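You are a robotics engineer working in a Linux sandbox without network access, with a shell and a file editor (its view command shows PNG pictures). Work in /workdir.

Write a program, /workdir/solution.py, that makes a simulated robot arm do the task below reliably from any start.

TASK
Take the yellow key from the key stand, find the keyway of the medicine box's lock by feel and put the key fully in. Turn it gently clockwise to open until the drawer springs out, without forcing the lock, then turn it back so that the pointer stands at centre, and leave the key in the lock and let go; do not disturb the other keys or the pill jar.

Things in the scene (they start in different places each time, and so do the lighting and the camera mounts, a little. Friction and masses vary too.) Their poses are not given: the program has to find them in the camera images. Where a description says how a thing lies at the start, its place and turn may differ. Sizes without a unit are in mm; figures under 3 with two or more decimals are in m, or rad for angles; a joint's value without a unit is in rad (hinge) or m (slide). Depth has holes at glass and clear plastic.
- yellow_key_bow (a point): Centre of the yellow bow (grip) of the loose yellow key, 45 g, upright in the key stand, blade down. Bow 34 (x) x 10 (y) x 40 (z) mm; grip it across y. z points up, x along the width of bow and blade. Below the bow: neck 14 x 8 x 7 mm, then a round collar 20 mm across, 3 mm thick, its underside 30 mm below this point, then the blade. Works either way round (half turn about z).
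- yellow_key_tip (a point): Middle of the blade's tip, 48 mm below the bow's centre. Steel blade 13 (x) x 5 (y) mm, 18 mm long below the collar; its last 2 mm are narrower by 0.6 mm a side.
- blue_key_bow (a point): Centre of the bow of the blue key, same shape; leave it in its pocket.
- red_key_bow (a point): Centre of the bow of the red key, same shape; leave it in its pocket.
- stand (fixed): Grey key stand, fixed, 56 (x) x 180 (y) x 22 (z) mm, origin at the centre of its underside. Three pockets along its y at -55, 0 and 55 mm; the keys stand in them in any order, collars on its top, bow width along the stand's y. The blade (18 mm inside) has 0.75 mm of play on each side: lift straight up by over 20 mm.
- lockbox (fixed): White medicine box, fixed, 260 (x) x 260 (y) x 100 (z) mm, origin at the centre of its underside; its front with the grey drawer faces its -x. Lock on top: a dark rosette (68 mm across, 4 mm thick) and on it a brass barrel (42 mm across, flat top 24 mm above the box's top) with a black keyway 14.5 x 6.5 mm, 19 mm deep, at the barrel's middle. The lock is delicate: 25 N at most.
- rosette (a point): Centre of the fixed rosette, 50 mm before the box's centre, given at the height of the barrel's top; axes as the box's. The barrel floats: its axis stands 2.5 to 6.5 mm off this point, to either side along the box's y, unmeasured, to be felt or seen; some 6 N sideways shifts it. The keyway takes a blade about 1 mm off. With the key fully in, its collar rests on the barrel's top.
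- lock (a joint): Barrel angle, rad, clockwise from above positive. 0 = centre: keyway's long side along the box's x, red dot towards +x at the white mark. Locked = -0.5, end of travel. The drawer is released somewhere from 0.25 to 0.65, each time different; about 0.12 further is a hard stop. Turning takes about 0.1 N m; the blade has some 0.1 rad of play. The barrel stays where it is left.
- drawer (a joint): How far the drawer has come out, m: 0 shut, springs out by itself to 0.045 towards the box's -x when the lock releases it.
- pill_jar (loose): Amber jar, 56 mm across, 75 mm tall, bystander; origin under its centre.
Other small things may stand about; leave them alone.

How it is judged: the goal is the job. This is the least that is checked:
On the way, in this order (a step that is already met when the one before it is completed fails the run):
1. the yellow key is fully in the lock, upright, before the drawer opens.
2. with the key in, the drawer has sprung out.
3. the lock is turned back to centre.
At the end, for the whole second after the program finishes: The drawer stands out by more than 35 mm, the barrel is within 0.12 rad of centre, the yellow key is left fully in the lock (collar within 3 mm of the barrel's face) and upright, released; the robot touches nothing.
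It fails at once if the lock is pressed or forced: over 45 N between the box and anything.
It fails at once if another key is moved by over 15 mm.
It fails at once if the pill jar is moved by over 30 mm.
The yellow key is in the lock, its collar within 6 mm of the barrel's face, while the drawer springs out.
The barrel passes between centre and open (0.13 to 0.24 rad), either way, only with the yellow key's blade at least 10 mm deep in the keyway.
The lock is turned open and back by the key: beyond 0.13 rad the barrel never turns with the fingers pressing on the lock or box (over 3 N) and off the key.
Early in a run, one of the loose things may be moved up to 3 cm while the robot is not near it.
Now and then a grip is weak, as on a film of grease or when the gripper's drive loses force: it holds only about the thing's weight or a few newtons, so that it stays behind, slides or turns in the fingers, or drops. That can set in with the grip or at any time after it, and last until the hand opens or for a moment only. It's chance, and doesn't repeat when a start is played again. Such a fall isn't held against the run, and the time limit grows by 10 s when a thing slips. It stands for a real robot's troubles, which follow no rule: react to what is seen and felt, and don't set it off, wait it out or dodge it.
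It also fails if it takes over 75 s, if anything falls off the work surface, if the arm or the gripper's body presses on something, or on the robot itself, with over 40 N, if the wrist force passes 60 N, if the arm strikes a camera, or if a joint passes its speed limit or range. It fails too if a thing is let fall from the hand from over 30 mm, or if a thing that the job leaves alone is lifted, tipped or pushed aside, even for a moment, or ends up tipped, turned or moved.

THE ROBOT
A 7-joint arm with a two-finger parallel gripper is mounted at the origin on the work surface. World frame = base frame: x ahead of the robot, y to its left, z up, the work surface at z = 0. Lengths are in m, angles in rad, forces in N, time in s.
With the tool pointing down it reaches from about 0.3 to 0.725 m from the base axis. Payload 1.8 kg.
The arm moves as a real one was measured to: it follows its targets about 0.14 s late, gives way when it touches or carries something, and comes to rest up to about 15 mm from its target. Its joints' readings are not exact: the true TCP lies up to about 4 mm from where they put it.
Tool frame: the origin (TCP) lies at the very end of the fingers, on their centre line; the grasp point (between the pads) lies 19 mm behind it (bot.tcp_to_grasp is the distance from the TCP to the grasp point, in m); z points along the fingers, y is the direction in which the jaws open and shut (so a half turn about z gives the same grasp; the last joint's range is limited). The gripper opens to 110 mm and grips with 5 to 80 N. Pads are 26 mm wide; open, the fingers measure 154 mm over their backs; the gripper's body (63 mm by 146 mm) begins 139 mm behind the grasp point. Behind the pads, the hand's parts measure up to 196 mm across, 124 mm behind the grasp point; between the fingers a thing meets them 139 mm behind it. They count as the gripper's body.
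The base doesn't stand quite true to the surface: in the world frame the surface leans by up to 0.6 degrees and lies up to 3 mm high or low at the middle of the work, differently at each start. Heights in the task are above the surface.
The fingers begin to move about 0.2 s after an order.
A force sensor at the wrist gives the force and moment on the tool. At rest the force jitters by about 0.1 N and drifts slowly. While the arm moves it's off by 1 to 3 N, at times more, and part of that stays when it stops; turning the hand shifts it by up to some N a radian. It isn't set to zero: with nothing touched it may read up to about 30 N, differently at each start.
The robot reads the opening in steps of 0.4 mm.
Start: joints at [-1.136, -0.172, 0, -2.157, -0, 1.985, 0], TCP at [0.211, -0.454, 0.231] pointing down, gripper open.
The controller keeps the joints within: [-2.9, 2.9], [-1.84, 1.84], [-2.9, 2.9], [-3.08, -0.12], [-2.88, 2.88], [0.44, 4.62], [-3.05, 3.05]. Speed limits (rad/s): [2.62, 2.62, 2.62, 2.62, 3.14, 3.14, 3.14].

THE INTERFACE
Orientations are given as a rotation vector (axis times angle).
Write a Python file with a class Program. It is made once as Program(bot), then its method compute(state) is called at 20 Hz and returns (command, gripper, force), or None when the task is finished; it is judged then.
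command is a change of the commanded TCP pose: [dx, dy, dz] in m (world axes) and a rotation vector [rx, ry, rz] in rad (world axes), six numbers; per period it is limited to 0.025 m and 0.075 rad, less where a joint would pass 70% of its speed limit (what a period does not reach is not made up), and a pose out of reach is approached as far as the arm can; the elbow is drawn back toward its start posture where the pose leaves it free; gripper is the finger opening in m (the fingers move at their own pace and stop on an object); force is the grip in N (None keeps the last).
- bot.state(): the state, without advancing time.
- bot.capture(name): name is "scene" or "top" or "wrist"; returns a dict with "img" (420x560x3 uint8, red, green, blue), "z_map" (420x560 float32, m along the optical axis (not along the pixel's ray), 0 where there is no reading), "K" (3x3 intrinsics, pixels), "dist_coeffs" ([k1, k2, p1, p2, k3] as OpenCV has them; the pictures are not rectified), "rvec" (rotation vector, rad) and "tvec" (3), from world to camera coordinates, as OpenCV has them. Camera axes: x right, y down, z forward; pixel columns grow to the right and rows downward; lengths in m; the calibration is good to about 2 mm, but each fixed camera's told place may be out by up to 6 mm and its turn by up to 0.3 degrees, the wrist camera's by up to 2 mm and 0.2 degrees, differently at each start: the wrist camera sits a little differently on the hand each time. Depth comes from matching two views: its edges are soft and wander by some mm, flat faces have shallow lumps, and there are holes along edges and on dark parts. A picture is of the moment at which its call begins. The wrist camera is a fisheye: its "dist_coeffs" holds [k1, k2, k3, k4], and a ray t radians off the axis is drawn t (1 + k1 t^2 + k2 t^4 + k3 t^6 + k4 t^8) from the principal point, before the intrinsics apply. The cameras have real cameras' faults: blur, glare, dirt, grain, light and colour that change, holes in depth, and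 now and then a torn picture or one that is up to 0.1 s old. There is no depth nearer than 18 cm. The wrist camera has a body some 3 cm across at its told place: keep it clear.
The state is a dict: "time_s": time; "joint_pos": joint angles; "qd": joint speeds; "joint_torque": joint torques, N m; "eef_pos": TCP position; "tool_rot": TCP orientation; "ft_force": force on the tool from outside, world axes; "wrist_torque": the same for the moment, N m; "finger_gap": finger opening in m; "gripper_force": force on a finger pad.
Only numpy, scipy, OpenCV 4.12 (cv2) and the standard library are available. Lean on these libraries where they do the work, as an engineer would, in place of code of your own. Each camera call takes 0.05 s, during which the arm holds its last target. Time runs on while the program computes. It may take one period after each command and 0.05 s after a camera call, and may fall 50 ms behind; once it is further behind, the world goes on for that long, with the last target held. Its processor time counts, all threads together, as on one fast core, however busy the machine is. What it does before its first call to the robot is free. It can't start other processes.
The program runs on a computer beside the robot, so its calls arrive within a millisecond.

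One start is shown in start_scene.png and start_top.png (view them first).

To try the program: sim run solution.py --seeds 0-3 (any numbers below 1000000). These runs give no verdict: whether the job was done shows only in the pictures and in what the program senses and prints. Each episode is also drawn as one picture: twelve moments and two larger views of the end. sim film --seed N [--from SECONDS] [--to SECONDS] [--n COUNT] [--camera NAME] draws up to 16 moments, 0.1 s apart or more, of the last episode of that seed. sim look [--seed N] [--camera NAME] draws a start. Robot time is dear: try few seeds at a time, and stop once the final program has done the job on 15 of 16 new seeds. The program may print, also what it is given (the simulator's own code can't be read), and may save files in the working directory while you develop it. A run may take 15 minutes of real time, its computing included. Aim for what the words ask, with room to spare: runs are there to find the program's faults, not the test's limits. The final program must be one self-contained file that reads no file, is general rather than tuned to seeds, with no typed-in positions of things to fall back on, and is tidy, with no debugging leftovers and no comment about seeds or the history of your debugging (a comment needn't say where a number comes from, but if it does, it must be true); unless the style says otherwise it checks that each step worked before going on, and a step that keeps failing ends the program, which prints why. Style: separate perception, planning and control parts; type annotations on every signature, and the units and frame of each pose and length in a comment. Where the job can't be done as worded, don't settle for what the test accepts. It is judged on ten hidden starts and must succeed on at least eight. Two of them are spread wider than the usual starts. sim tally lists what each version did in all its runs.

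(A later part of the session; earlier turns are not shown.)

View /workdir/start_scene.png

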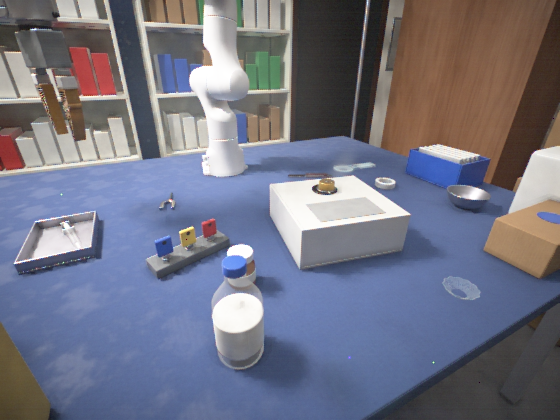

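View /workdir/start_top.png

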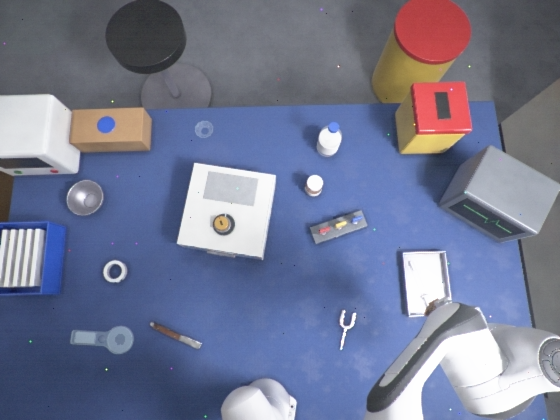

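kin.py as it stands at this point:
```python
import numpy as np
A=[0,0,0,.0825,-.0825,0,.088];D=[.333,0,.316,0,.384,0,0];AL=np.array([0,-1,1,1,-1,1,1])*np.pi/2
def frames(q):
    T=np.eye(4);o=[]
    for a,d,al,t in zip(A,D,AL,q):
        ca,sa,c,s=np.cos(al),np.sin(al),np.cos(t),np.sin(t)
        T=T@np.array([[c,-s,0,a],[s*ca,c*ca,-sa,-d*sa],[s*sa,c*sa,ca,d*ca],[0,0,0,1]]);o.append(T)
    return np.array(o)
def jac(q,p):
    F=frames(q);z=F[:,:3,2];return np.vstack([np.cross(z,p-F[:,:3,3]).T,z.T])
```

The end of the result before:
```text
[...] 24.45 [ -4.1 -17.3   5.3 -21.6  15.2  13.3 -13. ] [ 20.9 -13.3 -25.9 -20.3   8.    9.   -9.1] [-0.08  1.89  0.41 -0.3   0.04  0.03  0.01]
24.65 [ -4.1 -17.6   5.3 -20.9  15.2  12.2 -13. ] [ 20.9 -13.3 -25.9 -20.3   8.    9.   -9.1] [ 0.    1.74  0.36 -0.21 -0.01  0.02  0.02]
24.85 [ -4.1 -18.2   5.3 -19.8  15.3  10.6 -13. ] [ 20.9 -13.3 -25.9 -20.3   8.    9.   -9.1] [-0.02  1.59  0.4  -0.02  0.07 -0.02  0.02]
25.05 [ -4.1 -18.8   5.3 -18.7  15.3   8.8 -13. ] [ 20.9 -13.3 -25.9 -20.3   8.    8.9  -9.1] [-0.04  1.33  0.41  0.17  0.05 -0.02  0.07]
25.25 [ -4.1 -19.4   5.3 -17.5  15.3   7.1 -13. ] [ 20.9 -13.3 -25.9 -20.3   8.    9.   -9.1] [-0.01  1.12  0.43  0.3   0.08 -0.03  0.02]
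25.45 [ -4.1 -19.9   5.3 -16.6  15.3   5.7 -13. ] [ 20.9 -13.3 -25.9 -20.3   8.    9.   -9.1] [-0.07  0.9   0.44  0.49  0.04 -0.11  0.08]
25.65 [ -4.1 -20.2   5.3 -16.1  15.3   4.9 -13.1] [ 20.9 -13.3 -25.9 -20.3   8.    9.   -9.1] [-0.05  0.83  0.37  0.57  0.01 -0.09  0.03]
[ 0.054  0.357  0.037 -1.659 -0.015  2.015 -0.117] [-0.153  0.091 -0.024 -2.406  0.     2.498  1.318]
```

```bash
cd /workdir; cat >> kin.py <<'E'
MS=[4.970684,0.646926,3.228604,3.587895,1.225946,1.666555,0.735522,1.2]
COM=np.array([[0.003875,0.002081,-0.04762],[-0.003141,-0.02872,0.003495],[0.027518,0.039252,-0.066502],[-0.05317,0.104419,0.027454],[-0.011953,0.041065,-0.038437],[0.060149,-0.014117,-0.010517],[0.010517,-0.004252,0.061597],[0,0,.17]])
IN=np.array([[0.70337,0.70661,0.009117],[0.007962,0.02811,0.025995],[0.037242,0.036155,0.01083],[0.025853,0.019552,0.028323],[0.035549,0.029474,0.008627],[0.001964,0.004354,0.005433],[0.012516,0.010027,0.004815],[.006,.005,.003]])
def mass(q):
    F=frames(q);M=np.zeros((7,7));g=np.zeros(7)
    for i in range(8):
        k=min(i,6);T=F[k];J=jac(q,T[:3,:3]@COM[i]+T[:3,3]);J[:,k+1:]=0
        M+=MS[i]*J[:3].T@J[:3]+J[3:].T@T[:3,:3]@np.diag(IN[i])@T[:3,:3].T@J[3:];g+=MS[i]*9.81*J[2]
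    return M,g
E
cat > an.py <<'E'
import pickle,glob,numpy as np,cv2
from kin import *
from scipy.spatial.transform import Rotation as R
np.set_printoptions(precision=3,suppress=True,linewidth=200)
log,caps=pickle.load(open('d/ex1.pkl','rb'))
for zz in(0.107,.2,.348):
  X=[];Y=[]
  for i in range(200,500):
    l=log[i];m=log[i-1];e=np.r_[m['p']-l['eef_pos'],(R.from_rotvec(m['r'])*R.from_rotvec(l['tool_rot']).inv()).as_rotvec()]
    q=l['joint_pos'];J=jac(q,l['eef_pos']);dq=np.linalg.pinv(J)@e;T=frames(q)[-1];Jf=jac(q,T[:3,3]+T[:3,2]*zz)
    X.append(np.c_[Jf[:3].T@Jf[:3]@dq,Jf[3:].T@Jf[3:]@dq,dq*[40,30,50,25,35,25,10],-Jf[:3].T@Jf[:3]@l['qd'],-l['qd']*[4,6,5,5,3,2,1],np.eye(7)]);Y.append(l['joint_torque']-mass(q)[1])
  X=np.vstack(X);Y=np.hstack(Y);c=np.linalg.lstsq(X,Y)[0];print(zz,c,(X@c-Y).reshape(-1,7).std(0))
Kq=np.array([40,30,50,25,35,25,10.]);Kx=np.array([400,400,400,15,15,15.]);Dq=np.array([4,6,5,5,3,2,1.]);Dx=np.array([37,37,37,2,2,2.])
tt=[];qq=[]
for i in range(1,len(log)):
    l=log[i];m=log[i-1];e=np.r_[m['p']-l['eef_pos'],(R.from_rotvec(m['r'])*R.from_rotvec(l['tool_rot']).inv()).as_rotvec()]
    q=l['joint_pos'];J=jac(q,l['eef_pos']);dq=np.linalg.pinv(J)@e;T=frames(q)[-1];Jf=jac(q,T[:3,3]+T[:3,2]*.107)
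    tt.append(Jf.T@(Kx*(Jf@dq)-Dx*(Jf@l['qd']))+Kq*dq-Dq*l['qd']);qq.append(l['qd'])
tt=np.array(tt);qq=np.array(qq)
for j in range(7):
    print(j,[ (np.percentile(tt[m,j],[10,50,90]),m.sum()) for m in ((qq[:,j]>.003)&(qq[:,j]<.03),(qq[:,j]<-.003)&(qq[:,j]>-.03)) if m.any()])
E
python3 an.py
```

```text
0.107 [412.74   14.99    0.776  66.001  -1.373   0.26   -1.266  -0.91    0.328   0.389  -0.014  -0.101] [0.152 0.05  0.189 0.06  0.055 0.034 0.03 ]
0.2 [386.239  17.072   0.858  56.686  -1.167  -0.072  -1.481  -1.282   0.484   0.234   0.063  -0.071] [0.168 0.076 0.171 0.088 0.076 0.055 0.029]
0.348 [308.623  13.904   1.035  36.918  -0.931  -0.346  -1.795  -1.669   0.728  -0.07    0.065  -0.071] [0.181 0.138 0.159 0.149 0.103 0.085 0.029]
0 [(array([-0.069,  0.06 ,  0.278]), np.int64(242)), (array([-0.752, -0.603, -0.529]), np.int64(176))]
1 [(array([-1.28 , -0.446,  0.696]), np.int64(43)), (array([-3.535, -3.061, -2.505]), np.int64(100))]
2 [(array([-0.638, -0.479, -0.336]), np.int64(202)), (array([0.265, 0.454, 0.6  ]), np.int64(229))]
3 [(array([1.217, 1.697, 2.228]), np.int64(81)), (array([-0.774, -0.408, -0.176]), np.int64(108))]
4 [(array([0.568, 0.643, 0.919]), np.int64(175)), (array([-1.051, -1.011, -0.903]), np.int64(38))]
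5 [(array([0.366, 0.385, 0.424]), np.int64(140)), (array([-0.369, -0.33 , -0.306]), np.int64(55))]
6 [(array([0.369, 0.424, 0.456]), np.int64(35)), (array([-0.355, -0.317, -0.303]), np.int64(137))]
```

```bash
cd /workdir; cat > model.py <<'E'
import numpy as np
from kin import *
from scipy.spatial.transform import Rotation as R
Kq=np.array([40,30,50,25,35,25,10.]);Kx=np.array([400,400,400,15,15,15.]);Dq=np.array([4,6,5,5,3,2,1.]);Dx=np.array([37,37,37,2,2,2.])
Q0=np.array([-1.136,-0.172,0,-2.157,0,1.985,0])
def fk(q):
    T=frames(q)[-1];return T[:3,3]+T[:3,2]*.348,R.from_matrix(T[:3,:3])
class Arm:
    def __init__(s,q=Q0,fr=1.,delay=4,arm=.1,bias=(-.27,-1.8,0,.65,-.15,0,.05),null=.02,ramp=True):
        s.q=q.copy();s.v=np.zeros(7);s.qc=q.copy();s.p,s.r=fk(q);s.f=fr*np.array([.33,1.25,.45,1.,.8,.36,.37]);s.b=np.array(bias);s.buf=[q.copy()]*delay;s.arm=arm;s.t=0;s.null=null;s.ramp=ramp
    def state(s):
        p,r=fk(s.q);return dict(time_s=s.t,joint_pos=s.q.copy(),qd=s.v.copy(),eef_pos=p,tool_rot=r.as_rotvec(),ft_force=np.zeros(3),wrist_torque=np.zeros(3),finger_gap=.1,gripper_force=0)
    def step(s,c):
        s.p=s.p+c[:3];s.r=R.from_rotvec(c[3:])*s.r;q0=s.qc.copy()
        for i in range(3):
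            p,r=fk(s.qc);J=jac(s.qc,p);Ji=np.linalg.pinv(J);s.qc=s.qc+Ji@np.r_[s.p-p,(s.r*r.inv()).as_rotvec()]+(i==0)*s.null*(np.eye(7)-Ji@J)@(Q0-s.qc)
        T=frames(s.q)[-1];J=jac(s.q,T[:3,3]+T[:3,2]*.107);K=J.T@(Kx[:,None]*J)+np.diag(Kq);D=J.T@(Dx[:,None]*J)+np.diag(Dq)
        M=mass(s.q)[0]+s.arm*np.eye(7);h=.005;A=M+h*D;Ai=np.linalg.inv(A);fi=np.zeros(7)
        for k in range(10):
            s.buf.append(q0+(s.qc-q0)*((k+1)/10 if s.ramp else 1));qc=s.buf.pop(0)
            v=Ai@(M@s.v+h*(K@(qc-s.q)-s.b)+fi)
            for it in range(4):
                for j in range(7):
                    n=min(max(fi[j]-v[j]/Ai[j,j],-h*s.f[j]),h*s.f[j]);v+=Ai[:,j]*(n-fi[j]);fi[j]=n
            s.v=v;s.q=s.q+h*v
        s.t+=.05
if __name__=='__main__':
    import pickle
    np.set_printoptions(precision=2,suppress=True,linewidth=200)
    log,caps=pickle.load(open('d/ex1.pkl','rb'))
    for kw in[dict(delay=0,ramp=False),dict(delay=0),dict(delay=4),dict(delay=0,arm=.3),dict(delay=0,null=.05),dict(delay=0,null=.01)]:
        a=Arm(log[0]['joint_pos'],**kw);E=[];Q=[]
        for l in log[:760]:
            while a.t<l['time_s']-.01:a.step(np.zeros(6))
            E.append(a.state()['eef_pos']-l['eef_pos']);Q.append(a.q-l['joint_pos'])
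            a.step(np.r_[l['p']-a.p,(R.from_rotvec(l['r'])*a.r.inv()).as_rotvec()])
        print(kw,np.sqrt(np.mean(np.square(E),0))*1e3,np.sqrt(np.mean(np.square(Q),0))*1e3)
E
python3 model.py
```

```text
{'delay': 0, 'ramp': False} [3.02 5.94 1.95] [436.63  34.31 472.97   7.91 137.8    9.4   86.76]
{'delay': 0} [1.87 5.27 1.45] [436.49  33.87 473.     5.2  137.82   8.88  86.39]
{'delay': 4} [0.89 4.93 1.13] [436.37  33.66 473.02   3.22 137.86   8.64  86.18]
{'delay': 0, 'arm': 0.3} [1.86 5.24 1.63] [436.48  34.51 473.15   5.54 138.05   9.51  85.7 ]
{'delay': 0, 'null': 0.05} [1.89 5.62 1.45] [443.31  33.23 477.31   5.19 134.5    8.69  84.02]
{'delay': 0, 'null': 0.01} [1.91 5.35 1.49] [429.75  36.01 470.62   5.22 143.46   9.33  90.09]
```

```bash
cd /workdir; cat > an.py <<'E'
from model import *
import pickle
np.set_printoptions(precision=3,suppress=True,linewidth=200)
log,caps=pickle.load(open('d/ex1.pkl','rb'))
for l in log[:200:10]+log[200::60]: print(l['time_s'],l['joint_pos'])
for kw in[dict(delay=4,null=0),dict(delay=7,null=0),dict(delay=7,null=0,arm=.25),dict(delay=10,null=0)]:
        a=Arm(log[0]['joint_pos'],**kw);E=[];Q=[]
        for l in log[:760]:
            while a.t<l['time_s']-.01:a.step(np.zeros(6))
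            E.append(a.state()['eef_pos']-l['eef_pos']);Q.append(a.q-l['joint_pos'])
            a.step(np.r_[l['p']-a.p,(R.from_rotvec(l['r'])*a.r.inv()).as_rotvec()])
        print(kw,np.sqrt(np.mean(np.square(E),0))*1e3,np.sqrt(np.mean(np.square(Q),0))*1e3)
E
python3 an.py
```

```text
0.0 [-1.136 -0.172  0.    -2.157 -0.     1.985  0.   ]
0.55 [-1.103 -0.179  0.035 -2.175 -0.     1.985  0.   ]
1.05 [-0.928 -0.266  0.169 -2.259  0.038  1.985 -0.004]
1.55 [-0.686 -0.242  0.335 -2.224  0.064  1.997 -0.004]
2.05 [-0.464  0.041  0.433 -1.93  -0.023  1.983 -0.004]
2.55 [-0.28   0.301  0.42  -1.616 -0.117  1.897 -0.019]
3.05 [-0.208  0.331  0.346 -1.565 -0.118  1.881 -0.042]
3.55 [-0.154  0.331  0.285 -1.56  -0.11   1.881 -0.051]
4.05 [-0.113  0.331  0.237 -1.54  -0.082  1.863 -0.075]
4.55 [-0.079  0.331  0.196 -1.536 -0.066  1.86  -0.086]
5.05 [-0.051  0.331  0.163 -1.535 -0.055  1.86  -0.093]
5.55 [-0.028  0.331  0.136 -1.534 -0.046  1.86  -0.098]
6.2 [-0.008  0.332  0.111 -1.559 -0.042  1.887 -0.1  ]
6.7 [ 0.01   0.367  0.088 -1.639 -0.042  1.996 -0.1  ]
7.2 [ 0.022  0.37   0.075 -1.645 -0.042  2.005 -0.1  ]
7.7 [ 0.032  0.37   0.063 -1.645 -0.039  2.005 -0.1  ]
8.2 [ 0.036  0.37   0.058 -1.645 -0.025  2.012 -0.106]
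8.7 [ 0.041  0.364  0.052 -1.648 -0.02   2.013 -0.113]
9.2 [ 0.046  0.357  0.046 -1.659 -0.018  2.013 -0.115]
9.7 [ 0.05   0.357  0.041 -1.659 -0.016  2.015 -0.116]
10.35 [ 0.054  0.357  0.037 -1.659 -0.015  2.015 -0.117]
13.35 [ 0.065  0.346  0.025 -1.674 -0.01   2.02  -0.119]
16.35 [ 0.071  0.346  0.022 -1.674 -0.009  2.021 -0.12 ]
19.35 [ 0.072  0.346  0.011 -1.674 -0.007  2.021 -0.126]
22.35 [ 0.075  0.343  0.011 -1.674 -0.007  2.021 -0.126]
25.35 [ 0.075  0.343  0.011 -1.679 -0.007  2.024 -0.126]
28.35 [ 0.032  0.016 -0.107 -2.035  0.001  2.038  0.855]
31.35 [-0.113 -0.16  -0.062 -2.251 -0.012  2.093  1.328]
34.5 [-0.137  0.002 -0.036 -2.366 -0.012  2.36   1.328]
37.65 [-0.148  0.091 -0.025 -2.406  0.     2.489  1.318]
40.8 [-0.155  0.091 -0.022 -2.405  0.001  2.498  1.318]
43.95 [-0.159  0.029 -0.019 -2.371  0.002  2.404  1.318]
46.95 [-0.162 -0.161 -0.015 -2.224  0.002  2.063  1.318]
50.1 [-0.029  0.262  0.108 -1.718 -0.017  1.985  0.035]
53.1 [ 0.044  0.339  0.049 -1.596 -0.022  1.934 -0.114]
56.25 [ 0.063  0.367  0.027 -1.644 -0.012  2.011 -0.114]
59.4 [ 0.137  0.356 -0.06  -1.658  0.013  2.013  0.715]
62.4 [ 0.124  0.358 -0.044 -1.654  0.02   2.013  0.864]
{'delay': 4, 'null': 0} [1.138 5.297 1.229] [485.317  51.52  539.92    4.457 176.394  14.541 103.213]
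{'delay': 7, 'null': 0} [0.827 5.245 1.148] [485.246  51.505 539.966   4.087 176.425  14.534 103.103]
{'delay': 7, 'null': 0, 'arm': 0.25} [0.726 5.146 1.309] [485.159  51.821 540.036   4.193 177.156  14.766 103.554]
{'delay': 10, 'null': 0} [1.138 5.352 1.221] [485.181  51.552 540.016   4.625 176.458  14.604 103.043]
```

```bash
cd /workdir; sed -i 's/@(Q0-s.qc)/@((Q0-s.qc)*[0,0,1,0,0,0,0])/; s/delay=4,arm=.1/delay=7,arm=.2/; s/null=.02/null=.04/' model.py; sed -i 's/^for kw in.*/for kw in[dict(),dict(null=.05),dict(null=.03),dict(delay=5),dict(delay=9)]:/; /^for l in log\[:200/d' an.py; python3 an.py
cat > tune.py <<'E'
from model import *
import itertools,sys
from multiprocessing import Pool
np.set_printoptions(precision=2,suppress=True,linewidth=200)
FR=np.array([.33,1.25,.45,1.,.8,.36,.37])
def trial(a):
    (cf,eps,ki,kp,kd),fr,q,delay,bs=a
    arm=Arm(np.array(q),fr=fr,delay=delay);arm.b=arm.b*bs;p0,r0=fk(arm.q);I=np.zeros(7);out=[]
    wp=[(1.0,[.03,.02,-.05]),(1.2,[.03,.02,-.05]),(1.5,[.03,.02,-.065]),(1.,[.03,.02,-.065]),(.4,[.032,.02,-.065]),(.8,[.032,.02,-.065]),(.4,[.032,.022,-.065]),(.8,[.032,.022,-.065])]
    ref=[];c=np.zeros(3)
    for T,w in wp:
        u=np.arange(1,int(T*20)+1)/int(T*20);u=u*u*(3-2*u);ref+=list(c+np.outer(u,np.array(w)-c));c=np.array(w)
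    ref=p0+np.array(ref);prev=p0;lag=p0.copy()
    for k,pd in enumerate(ref):
        s=arm.state();q=s['joint_pos'];J=jac(q,s['eef_pos']);Ji=np.linalg.pinv(J);T=frames(q)[-1];Jf=jac(q,T[:3,3]+T[:3,2]*.107);K=Jf.T@(Kx[:,None]*Jf)+np.diag(Kq)
        vd=Ji@np.r_[(pd-prev)*20,0,0,0];prev=pd
        ex=np.r_[lag-s['eef_pos'],(r0*R.from_rotvec(s['tool_rot']).inv()).as_rotvec()];e=Ji@ex
        out.append(ex.copy());vl=Ji@np.r_[(pd-lag)*.3*20,0,0,0];lag=lag+.3*(pd-lag)
        I+=ki*np.clip(e,-.01,.01)
        t=cf*FR*np.tanh((e+.15*vd+kd*(vl-Ji@J@s['qd']))/eps)
        off=J@(np.linalg.solve(K,t)+I+kp*e)
        arm.step(np.r_[pd+off[:3]-arm.p,(R.from_rotvec(off[3:])*r0*arm.r.inv()).as_rotvec()])
    o=np.array(out)*1e3;xy=np.hypot(o[:,0],o[:,1]);z=abs(o[:,2])
    return np.r_[xy[38:44].max(),xy[55:74].max(),xy[74:94].max(),xy[112:118].max(),xy[136:].max(),z[84:94].max(),np.linalg.norm(o[60:,3:],axis=1).max()]
def ev(p):
    r=np.array([trial((p,fr,q,d,bs)) for fr,q,d,bs in[(1,[.05,.35,.04,-1.66,0,2.01,0],7,1),(.7,[.2,0,.1,-2.2,0,2.2,0],9,-.5),(1.3,[-.3,.1,0,-2.4,0,2.5,1.3],7,1.5)]])
    return p,r.mean(0),r.max(0)
if __name__=='__main__':
    ps=[(0,1,.15,0,0)]+list(itertools.product([.5,.8],[.001,.003],[.08,.16],[0,.5],[0,.1,.2]))
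    res=Pool(4).map(ev,ps);print(*res[0])
    for r in sorted(res,key=lambda r:r[1][:5].sum())[:14]:print(*r)
E
OMP_NUM_THREADS=1 python3 tune.py
```

```text
{} [0.567 1.742 1.229] [12.904  4.068 11.76   2.578  6.071  2.764  4.542]
{'null': 0.05} [0.514 1.703 1.207] [24.892  3.647 25.921  2.227 10.098  2.773  6.672]
{'null': 0.03} [0.612 1.877 1.254] [14.67   5.159 18.045  2.946  6.94   2.822  5.235]
{'delay': 5} [0.769 1.911 1.291] [13.246  4.46  11.86   2.761  6.098  2.821  3.858]
{'delay': 9} [0.771 1.78  1.233] [12.636  3.972 11.695  3.03   6.067  2.89   5.635]
(0, 1, 0.15, 0, 0) [ 2.33  4.47  3.49  1.39  0.47  1.37 10.14] [ 3.86  6.6   6.11  2.04  0.6   1.68 14.79]
(0.8, 0.001, 0.16, 0.5, 0.2) [0.32 0.77 0.29 0.44 0.4  0.14 2.11] [0.35 1.11 0.4  0.73 0.94 0.3  2.68]
(0.8, 0.001, 0.16, 0.5, 0.1) [0.43 1.14 0.25 0.25 0.34 0.36 2.67] [0.54 1.78 0.43 0.38 0.75 0.42 3.71]
(0.8, 0.003, 0.16, 0.5, 0.2) [0.46 0.89 0.33 0.38 0.48 0.28 2.97] [0.49 1.28 0.54 0.52 0.99 0.46 4.09]
(0.8, 0.001, 0.08, 0.5, 0.2) [0.43 0.96 0.39 0.32 0.5  0.26 2.63] [0.51 1.19 0.54 0.7  1.06 0.45 3.38]
(0.5, 0.001, 0.16, 0.5, 0.2) [0.57 0.9  0.51 0.26 0.48 0.14 2.76] [0.94 1.53 0.55 0.56 1.03 0.21 3.2 ]
(0.8, 0.001, 0.16, 0, 0.2) [0.62 0.81 0.38 0.46 0.46 0.2  2.27] [0.92 1.04 0.5  0.71 0.96 0.36 2.81]
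(0.8, 0.003, 0.16, 0, 0.2) [0.57 0.84 0.27 0.48 0.58 0.38 3.28] [0.72 1.08 0.35 0.66 1.12 0.6  4.39]
(0.8, 0.003, 0.16, 0.5, 0.1) [0.49 1.22 0.44 0.22 0.42 0.48 3.29] [0.6  1.59 0.68 0.39 0.53 0.56 4.4 ]
(0.8, 0.001, 0.16, 0, 0.1) [0.63 1.35 0.18 0.3  0.41 0.37 3.13] [0.86 2.08 0.19 0.58 0.7  0.51 4.01]
(0.8, 0.001, 0.08, 0.5, 0.1) [0.66 1.09 0.43 0.32 0.4  0.42 2.71] [1.1  1.43 0.63 0.51 0.85 0.52 3.65]
(0.8, 0.003, 0.16, 0.5, 0) [0.48 1.17 0.48 0.35 0.5  0.31 3.35] [0.55 1.58 0.63 0.56 0.61 0.63 4.39]
(0.5, 0.003, 0.16, 0.5, 0.2) [0.56 1.01 0.53 0.44 0.5  0.29 2.83] [0.82 1.57 0.68 0.64 0.7  0.34 3.31]
(0.5, 0.001, 0.16, 0.5, 0.1) [0.49 1.48 0.38 0.4  0.33 0.4  3.4 ] [0.63 1.79 0.69 0.84 0.45 0.52 4.12]
(0.8, 0.001, 0.08, 0, 0.2) [0.63 1.03 0.57 0.41 0.6  0.19 2.9 ] [0.75 1.48 0.78 0.95 1.37 0.38 4.26]
```

```bash
cd /workdir; cat > an.py <<'E'
import pickle,numpy as np,cv2
log,caps=pickle.load(open('d/ex1.pkl','rb'))
a=[];b=[]
for n in['lock_lo','key_lo','closed','lifted','held_lo']:
    w=caps[n][0]['wrist'];z=w['z_map'];h=cv2.applyColorMap(np.clip((z-.17)/.14*255,0,255).astype('u1'),cv2.COLORMAP_TURBO);h[z==0]=0
    a.append(cv2.resize(w['img'][180:310,265:350,::-1],None,fx=5,fy=5,interpolation=cv2.INTER_CUBIC));b.append(cv2.resize(h[180:310,265:350],None,fx=5,fy=5,interpolation=0))
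cv2.imwrite('m.png',np.vstack([np.hstack(a),np.hstack(b)]))
E
python3 an.py
```

View /workdir/m.png

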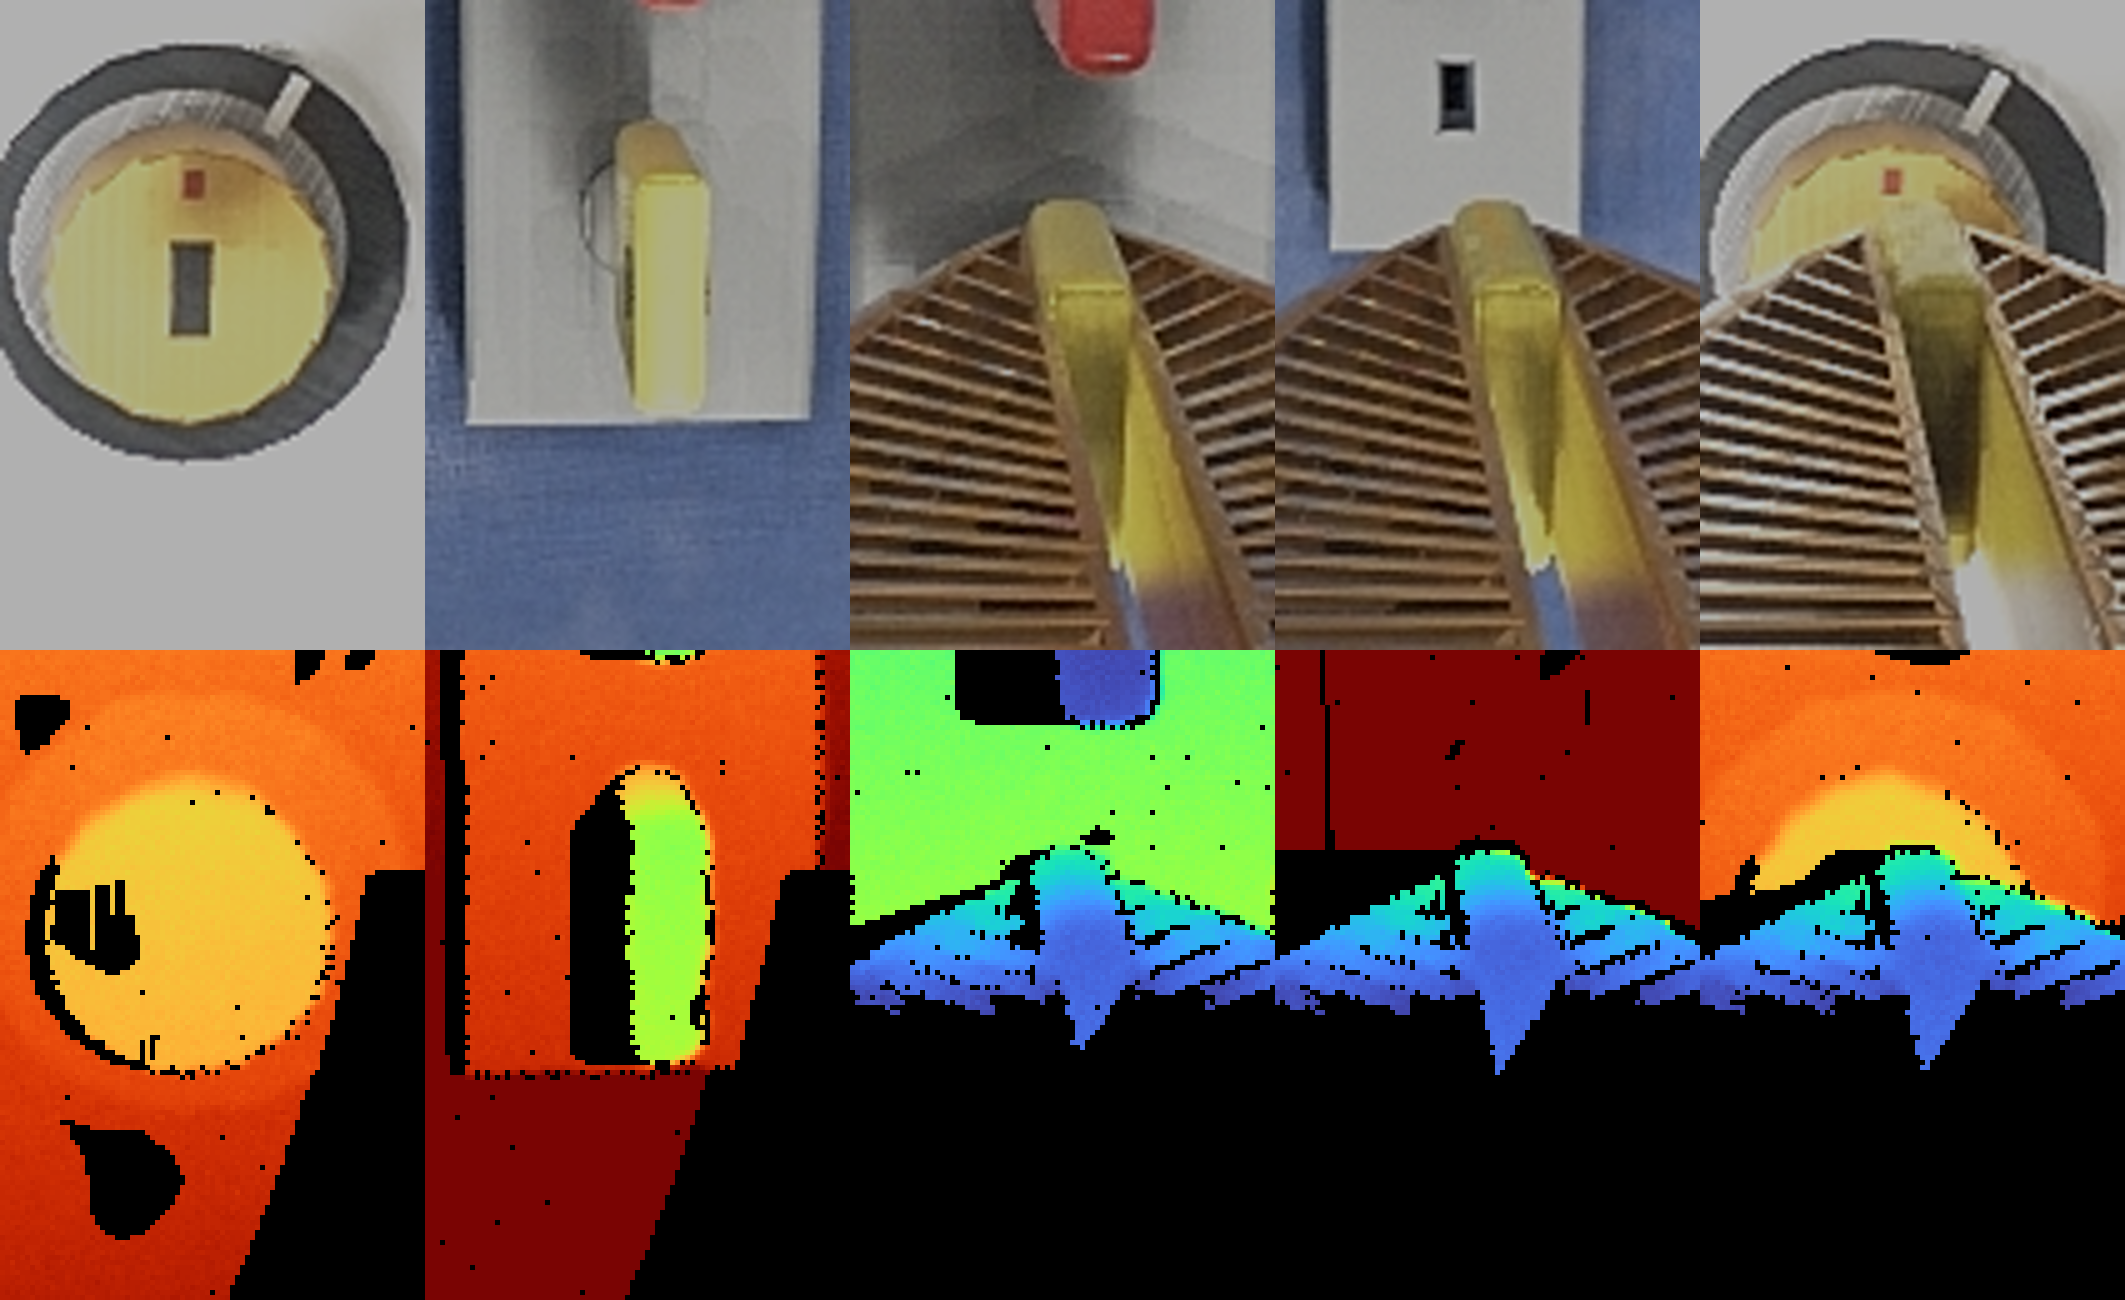

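```bash
cd /workdir; cat > an.py <<'E'
import pickle,numpy as np,cv2,glob
from scipy.spatial.transform import Rotation as R
np.set_printoptions(precision=2,suppress=True,linewidth=200)
log,caps=pickle.load(open('d/ex1.pkl','rb'))
uv=np.stack(np.meshgrid(np.arange(560.),np.arange(420.)),-1).reshape(-1,1,2)
ims=[]
for n in caps:
    w=caps[n][0]['wrist'];st=caps[n][1]
    r=cv2.fisheye.undistortPoints(uv,w['K'],w['dist_coeffs']).reshape(420,560,2)
    W=(np.dstack([r,np.ones((420,560))])*w['z_map'][...,None]-w['tvec'])@R.from_rotvec(w['rvec']).as_matrix()
    ok=w['z_map']>0
    h,e=np.histogram(W[ok][:,2]*1e3,np.arange(-10,140,.5));print(n,[(e[i]+.25,h[i]) for i in range(1,len(h)-1) if h[i]>60 and h[i]==h[max(i-8,0):i+8].max()])
    if n in('closed','lifted','held_hi','held_lo','held_turn'):
        T=(W-st['eef_pos'])@R.from_rotvec(st['tool_rot']).as_matrix()*1e3
        m=ok&(abs(T[...,1])<2.5)&(abs(T[...,0])<30)&(abs(T[...,2]+20)<35);p=T[m]
        im=np.full((700,420,3),255,'u1')
        for x,y,z in p: cv2.circle(im,(int(x*10+150),int(z*10+550)),1,(0,0,0),-1)
        cv2.rectangle(im,(-20,160),(320,560),(0,0,255));ims.append(im)
        t=p[(p[:,0]<13)&(p[:,2]<-30)];print(np.polyfit(t[:,0],t[:,2],1))
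cv2.imwrite('m.png',np.hstack(ims))
t=caps['key_hi'][0]['top'];n=cv2.undistortPoints(uv,t['K'],t['dist_coeffs']).reshape(420,560,2)
W=(np.dstack([n,np.ones((420,560))])*t['z_map'][...,None]-t['tvec'])@R.from_rotvec(t['rvec']).as_matrix()
m=(t['z_map']>0)&(abs(W[...,0]-.76)<.08)&(abs(W[...,1]+.2)<.08);print(np.sort(W[m][:,2])[-20:],W[m][W[m][:,2].argmax()])
E
python3 an.py
```

View /workdir/m.png

```text
lock_hi [(np.float64(3.25), np.int64(4410)), (np.float64(9.75), np.int64(5465)), (np.float64(106.75), np.int64(7897)), (np.float64(130.25), np.int64(331))]
lock_lo [(np.float64(2.75), np.int64(4199)), (np.float64(9.75), np.int64(6007)), (np.float64(106.75), np.int64(11487)), (np.float64(130.25), np.int64(596))]
key_hi [(np.float64(3.25), np.int64(13700)), (np.float64(25.75), np.int64(1186)), (np.float64(78.25), np.int64(437)), (np.float64(104.75), np.int64(1743)), (np.float64(105.25), np.int64(1743))]
key_lo [(np.float64(3.75), np.int64(18479)), (np.float64(12.25), np.int64(110)), (np.float64(25.75), np.int64(2245)), (np.float64(47.75), np.int64(85)), (np.float64(54.75), np.int64(79)), (np.float64(60.75), np.int64(77)), (np.float64(66.75), np.int64(91)), (np.float64(78.75), np.int64(994)), (np.float64(92.25), np.int64(70)), (np.float64(96.25), np.int64(74)), (np.float64(104.75), np.int64(1663))]
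key_at [(np.float64(3.75), np.int64(20346)), (np.float64(26.25), np.int64(3192)), (np.float64(43.25), np.int64(76)), (np.float64(46.75), np.int64(76)), (np.float64(51.75), np.int64(92)), (np.float64(61.25), np.int64(85)), (np.float64(76.25), np.int64(333))]
closed [(np.float64(3.75), np.int64(21282)), (np.float64(17.25), np.int64(81)), (np.float64(26.25), np.int64(2926)), (np.float64(38.25), np.int64(108)), (np.float64(43.75), np.int64(89)), (np.float64(56.25), np.int64(89)), (np.float64(67.25), np.int64(130)), (np.float64(75.75), np.int64(234))]
[ -0.02 -41.66]
lifted [(np.float64(3.25), np.int64(13828)), (np.float64(17.75), np.int64(63)), (np.float64(25.75), np.int64(1178)), (np.float64(78.75), np.int64(473)), (np.float64(105.25), np.int64(2542))]
[  0.   -41.78]
held_hi [(np.float64(2.75), np.int64(4697)), (np.float64(9.75), np.int64(6146)), (np.float64(79.25), np.int64(234)), (np.float64(106.75), np.int64(8847)), (np.float64(130.25), np.int64(152))]
[  0.01 -41.78]
held_lo [(np.float64(2.75), np.int64(4493)), (np.float64(9.75), np.int64(6623)), (np.float64(78.75), np.int64(237)), (np.float64(106.75), np.int64(11005)), (np.float64(130.25), np.int64(115))]
[  0.02 -41.84]
held_turn [(np.float64(4.25), np.int64(3823)), (np.float64(9.25), np.int64(3666)), (np.float64(17.75), np.int64(74)), (np.float64(26.25), np.int64(757)), (np.float64(78.75), np.int64(376)), (np.float64(106.75), np.int64(9435)), (np.float64(130.25), np.int64(144))]
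[ -0.02 -41.53]
[0.17 0.17 0.17 0.17 0.17 0.18 0.18 0.18 0.18 0.18 0.18 0.18 0.18 0.18 0.18 0.18 0.18 0.18 0.18 0.18] [ 0.78 -0.25  0.18]
```

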